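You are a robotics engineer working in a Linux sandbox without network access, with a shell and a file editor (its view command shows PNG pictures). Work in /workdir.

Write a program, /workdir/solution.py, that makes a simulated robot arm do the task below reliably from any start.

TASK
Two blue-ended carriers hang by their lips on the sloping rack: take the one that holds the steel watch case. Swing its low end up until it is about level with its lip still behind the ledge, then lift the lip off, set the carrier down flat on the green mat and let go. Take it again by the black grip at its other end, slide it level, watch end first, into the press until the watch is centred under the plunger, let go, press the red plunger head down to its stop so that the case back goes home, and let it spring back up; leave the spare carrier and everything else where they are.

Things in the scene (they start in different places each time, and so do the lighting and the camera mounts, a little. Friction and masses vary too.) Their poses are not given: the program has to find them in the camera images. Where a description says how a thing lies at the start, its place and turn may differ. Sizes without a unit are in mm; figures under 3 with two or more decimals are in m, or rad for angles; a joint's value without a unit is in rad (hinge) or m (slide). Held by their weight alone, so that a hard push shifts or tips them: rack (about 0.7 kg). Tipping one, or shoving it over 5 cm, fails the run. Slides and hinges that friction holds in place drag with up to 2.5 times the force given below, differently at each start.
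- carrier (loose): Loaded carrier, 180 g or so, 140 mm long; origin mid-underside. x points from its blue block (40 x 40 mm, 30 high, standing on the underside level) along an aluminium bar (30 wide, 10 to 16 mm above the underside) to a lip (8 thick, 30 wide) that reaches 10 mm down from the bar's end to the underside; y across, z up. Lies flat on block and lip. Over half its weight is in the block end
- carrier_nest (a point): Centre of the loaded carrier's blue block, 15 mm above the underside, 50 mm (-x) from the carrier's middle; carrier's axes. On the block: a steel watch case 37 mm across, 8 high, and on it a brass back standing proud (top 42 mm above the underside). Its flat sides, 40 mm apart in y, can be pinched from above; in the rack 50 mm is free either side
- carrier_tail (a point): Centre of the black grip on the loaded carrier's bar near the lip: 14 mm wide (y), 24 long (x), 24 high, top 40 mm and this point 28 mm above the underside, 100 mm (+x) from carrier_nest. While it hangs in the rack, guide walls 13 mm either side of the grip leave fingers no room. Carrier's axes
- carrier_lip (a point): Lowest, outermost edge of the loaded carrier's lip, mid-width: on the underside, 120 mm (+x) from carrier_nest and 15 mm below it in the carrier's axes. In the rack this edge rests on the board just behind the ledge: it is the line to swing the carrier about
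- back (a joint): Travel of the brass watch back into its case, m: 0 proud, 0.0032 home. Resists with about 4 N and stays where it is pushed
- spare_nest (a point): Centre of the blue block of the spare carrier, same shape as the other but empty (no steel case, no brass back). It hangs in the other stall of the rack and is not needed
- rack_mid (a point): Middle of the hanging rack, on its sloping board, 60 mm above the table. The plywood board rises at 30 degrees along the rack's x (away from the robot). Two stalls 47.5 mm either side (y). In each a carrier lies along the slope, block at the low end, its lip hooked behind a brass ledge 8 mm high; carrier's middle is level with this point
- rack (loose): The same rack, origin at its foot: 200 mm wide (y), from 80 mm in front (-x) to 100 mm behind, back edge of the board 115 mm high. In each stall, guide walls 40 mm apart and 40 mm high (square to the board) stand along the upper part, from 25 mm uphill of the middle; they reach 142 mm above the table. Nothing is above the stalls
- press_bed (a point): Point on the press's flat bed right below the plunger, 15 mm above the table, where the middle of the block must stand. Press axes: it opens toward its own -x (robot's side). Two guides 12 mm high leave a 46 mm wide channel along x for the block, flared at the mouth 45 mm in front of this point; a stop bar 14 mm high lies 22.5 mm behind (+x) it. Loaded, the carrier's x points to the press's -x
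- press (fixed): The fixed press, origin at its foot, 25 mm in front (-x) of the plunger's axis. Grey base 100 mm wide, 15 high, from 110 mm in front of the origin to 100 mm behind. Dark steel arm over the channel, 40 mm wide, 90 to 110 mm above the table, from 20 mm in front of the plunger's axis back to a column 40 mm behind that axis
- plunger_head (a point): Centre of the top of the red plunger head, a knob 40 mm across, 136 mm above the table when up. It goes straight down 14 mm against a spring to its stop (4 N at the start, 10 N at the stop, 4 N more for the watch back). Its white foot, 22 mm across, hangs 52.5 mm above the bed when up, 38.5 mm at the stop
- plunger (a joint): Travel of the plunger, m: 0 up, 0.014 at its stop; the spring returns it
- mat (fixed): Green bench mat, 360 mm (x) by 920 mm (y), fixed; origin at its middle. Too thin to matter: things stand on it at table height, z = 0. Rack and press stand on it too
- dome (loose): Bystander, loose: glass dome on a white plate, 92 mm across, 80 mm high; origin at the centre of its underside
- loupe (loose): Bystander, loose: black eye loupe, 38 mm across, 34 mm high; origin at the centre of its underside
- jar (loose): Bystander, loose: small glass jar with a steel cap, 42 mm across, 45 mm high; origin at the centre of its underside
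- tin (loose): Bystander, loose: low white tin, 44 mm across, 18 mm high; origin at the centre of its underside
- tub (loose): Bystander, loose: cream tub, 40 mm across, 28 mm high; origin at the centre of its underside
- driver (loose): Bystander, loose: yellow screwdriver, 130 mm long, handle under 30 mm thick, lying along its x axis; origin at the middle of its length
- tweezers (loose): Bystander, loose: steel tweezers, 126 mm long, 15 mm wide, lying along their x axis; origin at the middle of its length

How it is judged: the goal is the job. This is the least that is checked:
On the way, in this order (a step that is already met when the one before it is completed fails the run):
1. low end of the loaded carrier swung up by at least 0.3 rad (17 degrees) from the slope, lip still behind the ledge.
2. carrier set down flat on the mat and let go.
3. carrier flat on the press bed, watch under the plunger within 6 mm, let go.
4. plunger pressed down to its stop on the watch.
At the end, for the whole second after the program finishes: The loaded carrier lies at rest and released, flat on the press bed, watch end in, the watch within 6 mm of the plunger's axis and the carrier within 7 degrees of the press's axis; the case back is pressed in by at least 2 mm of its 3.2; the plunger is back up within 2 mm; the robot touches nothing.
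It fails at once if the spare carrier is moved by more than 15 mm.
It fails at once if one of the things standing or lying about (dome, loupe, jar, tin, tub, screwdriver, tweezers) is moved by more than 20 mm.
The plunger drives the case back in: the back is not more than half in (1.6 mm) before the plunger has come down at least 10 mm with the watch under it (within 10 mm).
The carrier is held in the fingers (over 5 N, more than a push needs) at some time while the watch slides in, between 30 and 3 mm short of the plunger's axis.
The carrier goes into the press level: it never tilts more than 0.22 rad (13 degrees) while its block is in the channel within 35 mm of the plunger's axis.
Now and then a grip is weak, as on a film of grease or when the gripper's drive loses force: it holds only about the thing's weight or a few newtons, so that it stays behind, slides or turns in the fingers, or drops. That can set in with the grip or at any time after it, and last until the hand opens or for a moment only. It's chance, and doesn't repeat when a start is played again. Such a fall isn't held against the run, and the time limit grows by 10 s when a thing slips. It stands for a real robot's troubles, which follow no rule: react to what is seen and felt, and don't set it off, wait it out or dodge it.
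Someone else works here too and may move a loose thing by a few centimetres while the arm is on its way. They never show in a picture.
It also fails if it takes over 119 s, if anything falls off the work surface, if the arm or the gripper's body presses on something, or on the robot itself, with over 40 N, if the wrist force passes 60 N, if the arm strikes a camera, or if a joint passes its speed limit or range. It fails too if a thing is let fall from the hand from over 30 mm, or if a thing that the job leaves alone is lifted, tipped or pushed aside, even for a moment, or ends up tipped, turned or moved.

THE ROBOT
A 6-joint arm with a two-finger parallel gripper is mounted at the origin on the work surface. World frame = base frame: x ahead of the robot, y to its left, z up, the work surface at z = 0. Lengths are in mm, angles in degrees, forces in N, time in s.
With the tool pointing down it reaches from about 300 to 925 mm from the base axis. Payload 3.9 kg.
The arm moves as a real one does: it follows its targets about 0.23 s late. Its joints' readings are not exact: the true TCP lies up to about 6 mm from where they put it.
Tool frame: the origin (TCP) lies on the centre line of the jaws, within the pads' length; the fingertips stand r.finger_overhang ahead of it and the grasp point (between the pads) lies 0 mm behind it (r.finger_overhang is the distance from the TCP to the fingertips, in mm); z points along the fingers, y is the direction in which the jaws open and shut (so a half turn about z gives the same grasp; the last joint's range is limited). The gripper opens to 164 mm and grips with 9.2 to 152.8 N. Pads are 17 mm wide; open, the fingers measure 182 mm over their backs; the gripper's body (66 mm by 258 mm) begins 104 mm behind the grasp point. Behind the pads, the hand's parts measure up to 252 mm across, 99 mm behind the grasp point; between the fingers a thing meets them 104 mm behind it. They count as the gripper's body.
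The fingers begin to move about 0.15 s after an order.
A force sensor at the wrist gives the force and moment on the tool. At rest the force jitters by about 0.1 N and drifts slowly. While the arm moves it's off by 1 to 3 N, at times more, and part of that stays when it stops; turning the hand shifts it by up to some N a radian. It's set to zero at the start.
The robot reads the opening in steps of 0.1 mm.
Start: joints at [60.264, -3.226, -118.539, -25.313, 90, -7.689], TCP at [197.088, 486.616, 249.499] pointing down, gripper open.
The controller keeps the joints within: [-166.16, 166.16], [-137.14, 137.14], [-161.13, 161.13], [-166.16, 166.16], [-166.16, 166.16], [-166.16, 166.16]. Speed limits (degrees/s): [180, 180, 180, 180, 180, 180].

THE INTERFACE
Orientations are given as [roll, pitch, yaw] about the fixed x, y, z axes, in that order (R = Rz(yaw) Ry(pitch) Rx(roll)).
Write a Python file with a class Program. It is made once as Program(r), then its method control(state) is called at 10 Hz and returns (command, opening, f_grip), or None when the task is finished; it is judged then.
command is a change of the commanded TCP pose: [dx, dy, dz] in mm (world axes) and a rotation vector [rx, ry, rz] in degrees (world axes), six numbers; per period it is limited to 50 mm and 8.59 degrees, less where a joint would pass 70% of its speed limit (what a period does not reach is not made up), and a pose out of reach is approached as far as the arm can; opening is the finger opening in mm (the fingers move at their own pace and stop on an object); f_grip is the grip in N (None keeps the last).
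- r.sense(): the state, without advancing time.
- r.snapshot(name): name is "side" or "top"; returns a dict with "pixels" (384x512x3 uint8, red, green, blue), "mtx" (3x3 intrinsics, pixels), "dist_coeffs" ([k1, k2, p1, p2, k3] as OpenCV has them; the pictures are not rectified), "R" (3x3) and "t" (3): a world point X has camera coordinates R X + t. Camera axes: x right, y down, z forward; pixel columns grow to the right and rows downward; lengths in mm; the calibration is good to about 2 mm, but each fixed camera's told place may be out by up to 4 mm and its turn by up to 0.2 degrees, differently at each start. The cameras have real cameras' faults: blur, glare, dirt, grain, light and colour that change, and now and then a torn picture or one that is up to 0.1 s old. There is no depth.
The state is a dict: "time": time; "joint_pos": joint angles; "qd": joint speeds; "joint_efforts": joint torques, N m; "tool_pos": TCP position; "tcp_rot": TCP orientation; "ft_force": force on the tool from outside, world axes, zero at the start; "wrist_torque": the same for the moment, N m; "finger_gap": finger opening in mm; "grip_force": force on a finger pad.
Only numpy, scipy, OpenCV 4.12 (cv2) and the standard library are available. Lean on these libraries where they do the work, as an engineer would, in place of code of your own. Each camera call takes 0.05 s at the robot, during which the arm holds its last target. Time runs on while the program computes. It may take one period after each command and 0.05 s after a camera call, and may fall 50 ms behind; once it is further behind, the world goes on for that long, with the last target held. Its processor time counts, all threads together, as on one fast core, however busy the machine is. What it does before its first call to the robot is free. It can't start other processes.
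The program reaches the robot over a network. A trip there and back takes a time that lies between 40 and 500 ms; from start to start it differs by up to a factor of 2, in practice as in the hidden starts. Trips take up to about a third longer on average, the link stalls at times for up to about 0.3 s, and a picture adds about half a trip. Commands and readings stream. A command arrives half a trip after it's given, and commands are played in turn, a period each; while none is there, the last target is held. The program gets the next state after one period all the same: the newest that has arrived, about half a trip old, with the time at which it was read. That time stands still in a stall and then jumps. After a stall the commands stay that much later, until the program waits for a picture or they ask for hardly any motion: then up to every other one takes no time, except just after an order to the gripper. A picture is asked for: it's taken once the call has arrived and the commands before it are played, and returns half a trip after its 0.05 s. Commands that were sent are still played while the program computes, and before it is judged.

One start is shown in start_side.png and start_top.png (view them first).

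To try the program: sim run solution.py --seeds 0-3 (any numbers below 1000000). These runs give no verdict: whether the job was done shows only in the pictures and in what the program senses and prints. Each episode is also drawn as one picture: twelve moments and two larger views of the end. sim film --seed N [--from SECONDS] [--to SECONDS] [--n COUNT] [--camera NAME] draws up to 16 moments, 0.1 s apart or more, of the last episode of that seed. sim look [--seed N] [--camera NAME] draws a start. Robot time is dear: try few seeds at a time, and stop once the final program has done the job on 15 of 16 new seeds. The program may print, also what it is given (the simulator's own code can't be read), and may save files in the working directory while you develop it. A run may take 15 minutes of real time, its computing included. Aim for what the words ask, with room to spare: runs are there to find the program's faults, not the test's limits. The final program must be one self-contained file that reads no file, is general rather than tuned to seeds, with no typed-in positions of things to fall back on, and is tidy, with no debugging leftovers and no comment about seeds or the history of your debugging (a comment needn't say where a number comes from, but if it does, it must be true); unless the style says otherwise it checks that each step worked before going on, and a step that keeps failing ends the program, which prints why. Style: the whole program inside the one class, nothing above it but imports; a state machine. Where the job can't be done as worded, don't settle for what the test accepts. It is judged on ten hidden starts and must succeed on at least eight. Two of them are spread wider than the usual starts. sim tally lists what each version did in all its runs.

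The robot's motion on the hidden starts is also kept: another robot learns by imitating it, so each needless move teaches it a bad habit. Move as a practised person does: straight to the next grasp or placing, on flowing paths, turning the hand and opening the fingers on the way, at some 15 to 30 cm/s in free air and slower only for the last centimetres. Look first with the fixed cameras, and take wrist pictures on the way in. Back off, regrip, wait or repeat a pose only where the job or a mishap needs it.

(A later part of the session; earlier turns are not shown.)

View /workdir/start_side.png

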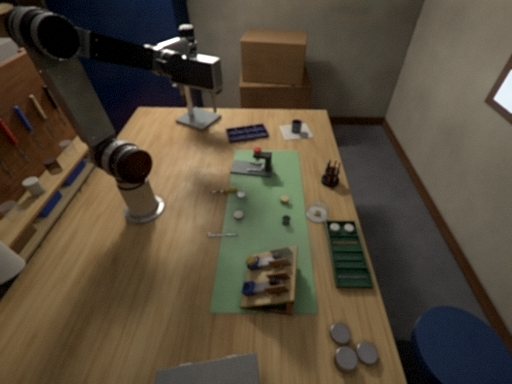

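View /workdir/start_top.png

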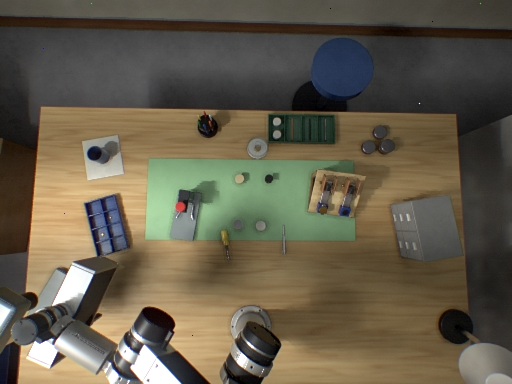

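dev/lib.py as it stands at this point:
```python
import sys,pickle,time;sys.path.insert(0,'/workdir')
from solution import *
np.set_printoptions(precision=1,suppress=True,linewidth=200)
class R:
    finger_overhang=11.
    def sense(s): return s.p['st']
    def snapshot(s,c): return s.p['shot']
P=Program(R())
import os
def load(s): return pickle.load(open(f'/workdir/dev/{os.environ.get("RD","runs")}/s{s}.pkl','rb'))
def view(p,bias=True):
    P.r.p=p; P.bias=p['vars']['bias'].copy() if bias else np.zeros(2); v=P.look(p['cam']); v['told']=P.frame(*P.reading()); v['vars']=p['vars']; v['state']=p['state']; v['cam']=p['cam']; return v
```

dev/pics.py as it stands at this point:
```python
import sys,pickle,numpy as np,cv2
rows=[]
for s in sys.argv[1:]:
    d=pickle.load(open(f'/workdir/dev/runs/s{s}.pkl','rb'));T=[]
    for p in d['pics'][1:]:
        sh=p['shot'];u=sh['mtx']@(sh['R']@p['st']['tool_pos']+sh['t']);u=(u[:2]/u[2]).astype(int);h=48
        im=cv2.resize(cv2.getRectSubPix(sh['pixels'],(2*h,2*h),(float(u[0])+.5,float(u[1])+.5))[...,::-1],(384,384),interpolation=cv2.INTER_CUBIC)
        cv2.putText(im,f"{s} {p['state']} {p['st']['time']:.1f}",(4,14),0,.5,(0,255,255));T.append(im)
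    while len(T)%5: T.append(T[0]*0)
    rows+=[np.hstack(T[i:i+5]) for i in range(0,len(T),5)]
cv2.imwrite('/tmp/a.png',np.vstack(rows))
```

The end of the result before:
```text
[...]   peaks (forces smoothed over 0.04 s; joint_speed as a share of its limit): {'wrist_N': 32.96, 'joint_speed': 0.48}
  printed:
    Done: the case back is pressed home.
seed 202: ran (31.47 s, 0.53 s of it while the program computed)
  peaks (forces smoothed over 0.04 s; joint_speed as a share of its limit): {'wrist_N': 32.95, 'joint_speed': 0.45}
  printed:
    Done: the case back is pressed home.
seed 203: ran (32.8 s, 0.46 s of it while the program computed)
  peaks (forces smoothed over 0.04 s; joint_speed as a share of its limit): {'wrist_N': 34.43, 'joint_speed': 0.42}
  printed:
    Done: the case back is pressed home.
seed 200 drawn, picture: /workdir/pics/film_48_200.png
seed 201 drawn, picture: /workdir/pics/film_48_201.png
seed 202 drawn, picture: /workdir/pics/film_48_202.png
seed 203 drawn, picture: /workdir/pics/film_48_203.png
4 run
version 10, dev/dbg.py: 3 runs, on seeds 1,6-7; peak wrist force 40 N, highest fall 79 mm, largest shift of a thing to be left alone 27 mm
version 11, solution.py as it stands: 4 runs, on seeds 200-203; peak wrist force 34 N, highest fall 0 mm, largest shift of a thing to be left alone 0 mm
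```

```bash
cd /workdir && cat > dev/ends.py <<'E'
import sys,glob,cv2,numpy as np,os
T=[]
for s in sys.argv[1:]:
    f=max(glob.glob(f'/workdir/pics/film_*_{s}.png'),key=os.path.getmtime); im=cv2.imread(f); top,side=im[675:,:600],im[675:,600:]
    a=side.astype(int); red=((a[...,2]-a[...,1]>55)&(abs(a[...,1]-a[...,0])<22)).astype(np.float32); red[:, :230]=0; red[:,400:]=0; red[:90]=0
    y,x=np.unravel_index(cv2.GaussianBlur(red,(0,0),3).argmax(),red.shape)
    c=cv2.resize(cv2.getRectSubPix(side,(90,80),(float(x-8),float(y+10))),(480,427),interpolation=cv2.INTER_CUBIC)
    t=cv2.resize(top[150:340,130:470],(480,268),interpolation=cv2.INTER_CUBIC)
    o=np.vstack([c,t]);cv2.putText(o,s,(4,18),0,.7,(0,255,255),2);T.append(o)
while len(T)%4:T.append(T[0]*0)
cv2.imwrite('/tmp/a.png',np.vstack([np.hstack(T[i:i+4]) for i in range(0,len(T),4)]))
E
python3 dev/ends.py 200 201 202 203
```

View /tmp/a.png

View /workdir/pics/film_48_200.png

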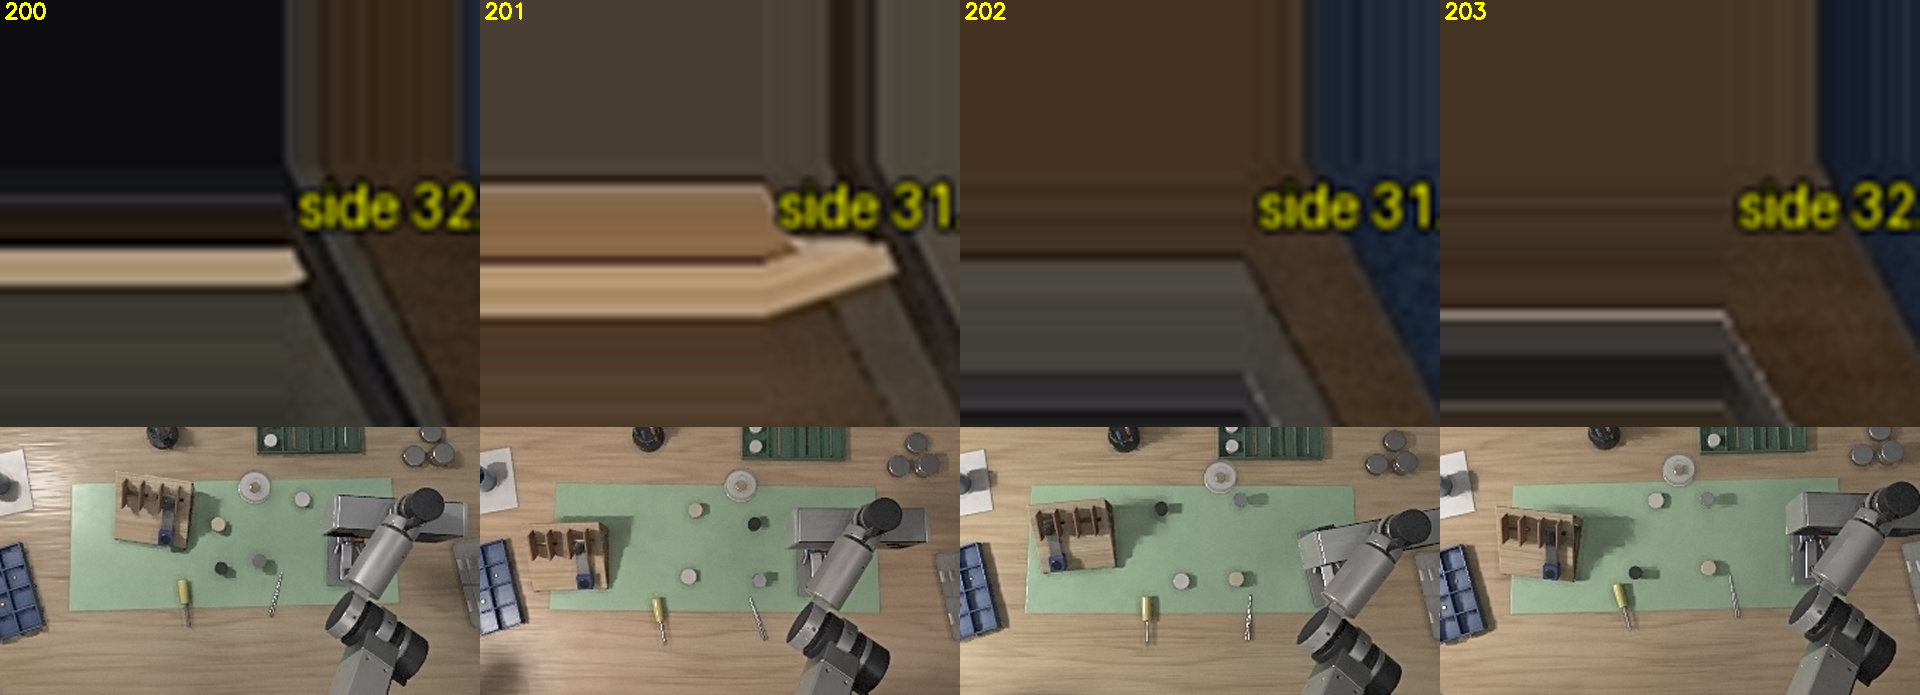

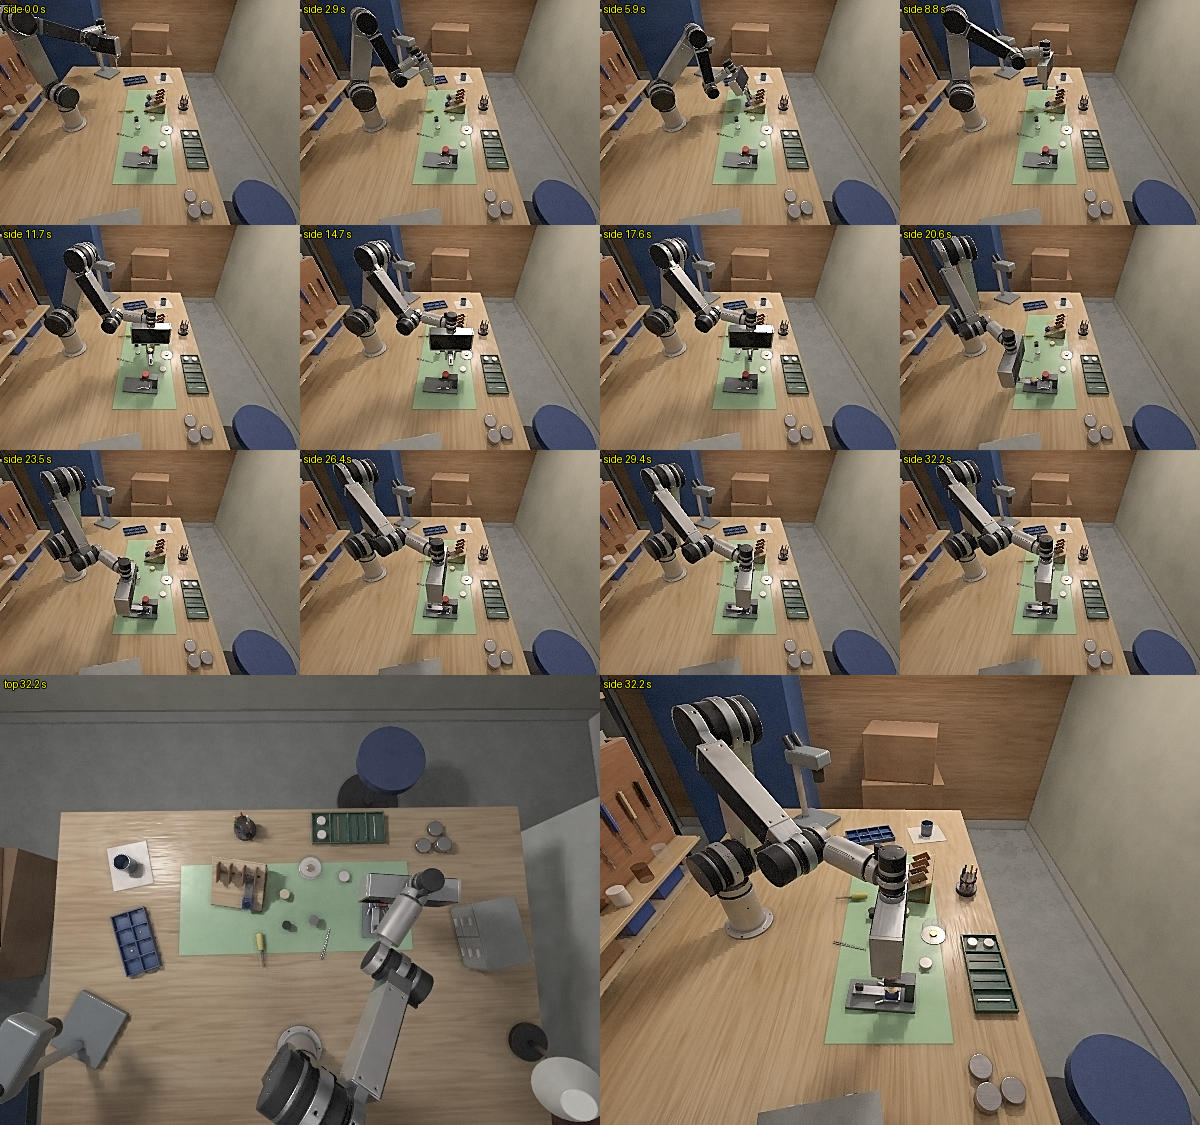

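```bash
cd /workdir && cat > dev/ends.py <<'E'
import sys,glob,cv2,numpy as np,os
T=[]
for s in sys.argv[1:]:
    f=max(glob.glob(f'/workdir/pics/film_*_{s}.png'),key=os.path.getmtime); im=cv2.imread(f); side=im[675:,600:]
    o=cv2.resize(side[135:375,215:355],None,fx=3.4,fy=3.4,interpolation=cv2.INTER_CUBIC);cv2.putText(o,s,(4,18),0,.7,(0,255,255),2);T.append(o)
while len(T)%4:T.append(T[0]*0)
cv2.imwrite('/tmp/a.png',np.vstack([np.hstack(T[i:i+4]) for i in range(0,len(T),4)]))
E
sim run solution.py --seeds 204-207 | grep -v -e printed -e drawn; sim tally | tail -1; python3 dev/ends.py 200 201 202 203 204 205 206 207
```

View /tmp/a.png

```text
seed 204: ran (30.97 s, 0.64 s of it while the program computed)
  peaks (forces smoothed over 0.04 s; joint_speed as a share of its limit): {'wrist_N': 32.45, 'joint_speed': 0.39}
    Done: the case back is pressed home.
seed 205: ran (31.34 s, 0.52 s of it while the program computed)
  peaks (forces smoothed over 0.04 s; joint_speed as a share of its limit): {'wrist_N': 33.26, 'joint_speed': 0.37}
    Done: the case back is pressed home.
seed 206: ran (31.08 s, 0.48 s of it while the program computed)
  peaks (forces smoothed over 0.04 s; joint_speed as a share of its limit): {'wrist_N': 34.08, 'joint_speed': 0.44}
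    Done: the case back is pressed home.
seed 207: stopped at 12.33 s: the arm or the gripper's body pressed on something with over 40 N (gripper body/arm wrist3 on storage_c0) (12.33 s, 1.03 s of it while the program computed)
  peaks (forces smoothed over 0.04 s; joint_speed as a share of its limit): {'wrist_N': 41.48, 'joint_speed': 0.23}
    The rack has been moved.
    The rack has been moved.
    The rack has been moved.
4 run
version 11, solution.py as it stands: 8 runs, on seeds 200-207; peak wrist force 42 N, highest fall 0 mm, largest shift of a thing to be left alone 0 mm
```

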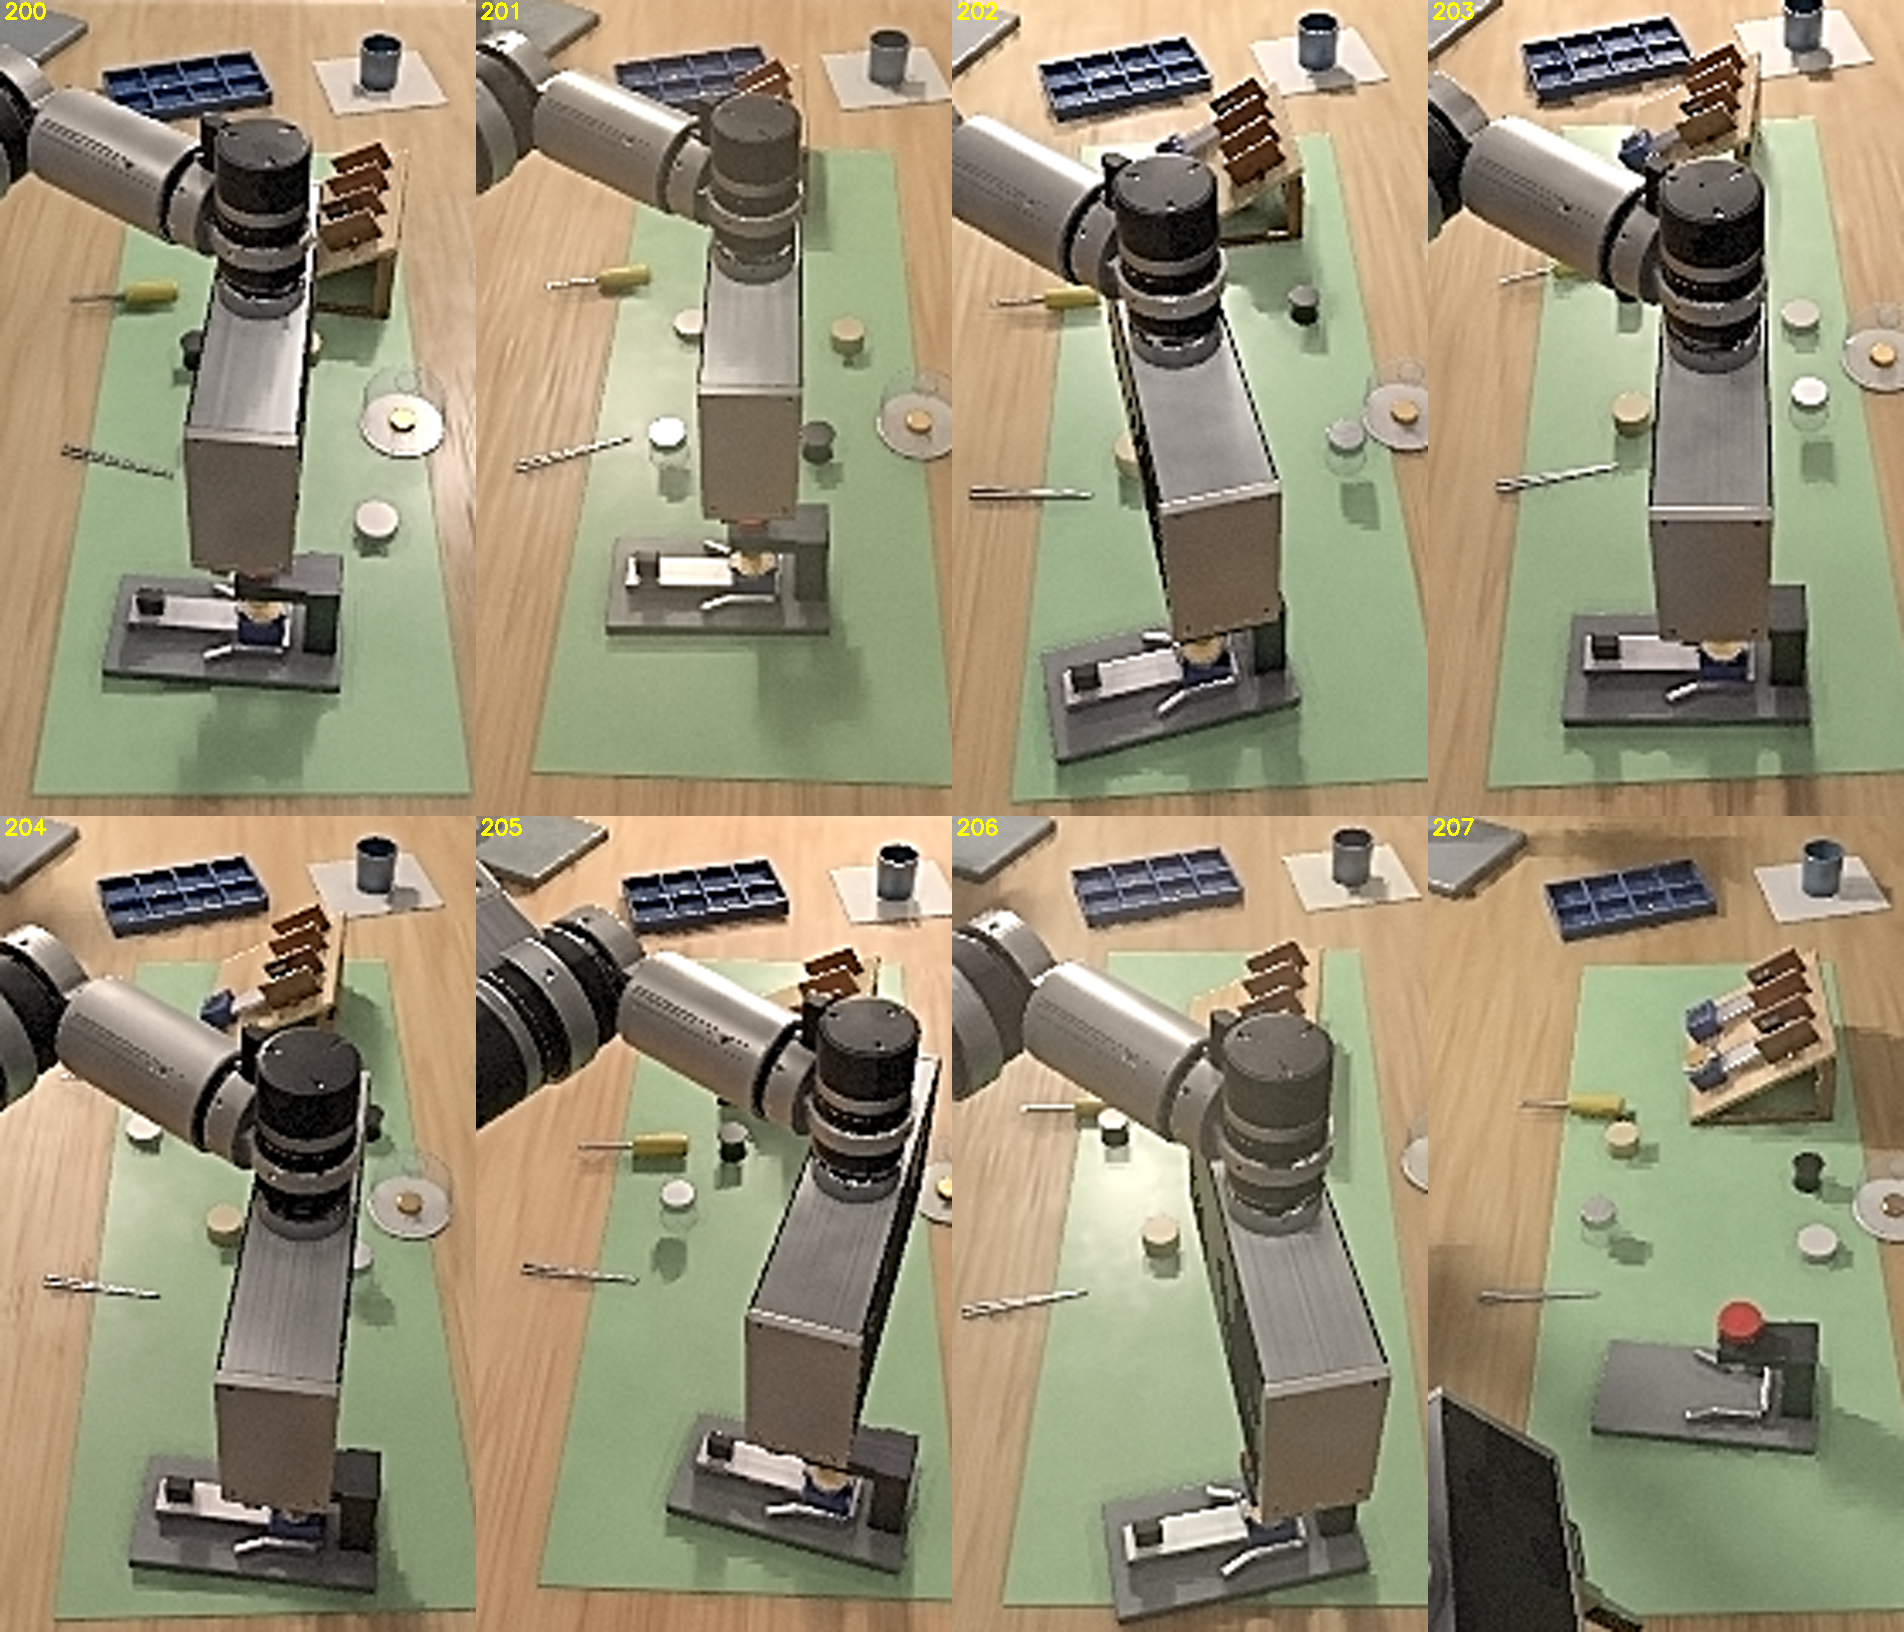

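```bash
cd /workdir && cat dev/probe2.py; ls dev/start; sim look --seed 207 --camera top
```

View /workdir/pics/film_49_207.png

```text
import pickle,os
class Program:
    def __init__(s,r): s.r=r
    def control(s,st):
        d={c:s.r.snapshot(c) for c in('top','side')}; d['st']=st
        n=len(os.listdir('/workdir/dev/start'))
        p=d['top']; tag='%.3f'%p['t'][0]
        pickle.dump(d,open('/workdir/dev/start/%s.pkl'%tag,'wb')); print(tag,s.r.sense()['time'],st['joint_pos'].round(),p['mtx'][0],p['dist_coeffs'],d['side']['dist_coeffs'],(-p['R'].T@p['t']).round())
s0.pkl
s1.pkl
s10.pkl
s11.pkl
s2.pkl
s3.pkl
s4.pkl
s5.pkl
s6.pkl
s7.pkl
s8.pkl
s9.pkl
picture: /workdir/pics/look_59.png
```

```text
The path /workdir/pics/film_49_207.png does not exist. Please provide a valid path.
```

```bash
cd /workdir && sim run dev/probe2.py --seeds 207 | grep -A1 printed; f=$(ls -t dev/start | head -1); mv "dev/start/$f" dev/start/s207.pkl; cat > dev/t21.py <<'E'
from lib import *
d=pickle.load(open('/workdir/dev/start/s207.pkl','rb'))
P.r.p=dict(st=d['st'],shot=d['top']);v=P.look('top')
for c in [(570,y) for y in range(-440,441,220)]:
    sc,p=P.search(P.rack_models[1],v,[c],range(-45,46,10),(200,120)); print(c,round(sc,2),P.flatten(p,0))
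cv2.imwrite('/tmp/a.png',cv2.resize(np.vstack([d['top']['pixels'],np.clip(v['image'],0,255).astype(np.uint8)])[...,::-1],None,fx=2,fy=2,interpolation=cv2.INTER_CUBIC))
E
cd dev; python3 t21.py; grep -h " survey " all.txt | awk '{printf "%s/%s ",$2,$3}'
```

View /tmp/a.png

```text
  printed:
    -19.714 0.7667 [  60.   -3. -119.  -25.   90.   -8.] [279.648        0.         255.64933333] [0. 0. 0. 0. 0.] [0. 0. 0. 0. 0.] [ 428.   -8. 1250.]
(570, -440) 0.38 [ 507.8 -564.9    0.    15.    -0. ]
(570, -220) 0.25 [ 675.4 -235.4    0.    -5.    -0. ]
(570, 0) 0.22 [771.8  42.8   0.   -5.   -0. ]
(570, 220) 0.37 [574.4 220.1   0.    5.   -0. ]
(570, 440) 0.31 [500.7 554.4   0.  -45.   -0. ]
0.675/0.901 0.706/0.658 0.619/0.915 0.816/0.681 0.675/0.901 0.706/0.658 0.619/0.915 0.501/0.865 0.531/0.893 0.672/0.912 0.608/0.899 0.608/0.777 0.587/0.865 0.783/0.743 0.774/0.895 0.576/0.928 0.578/0.888 0.744/0.889
```

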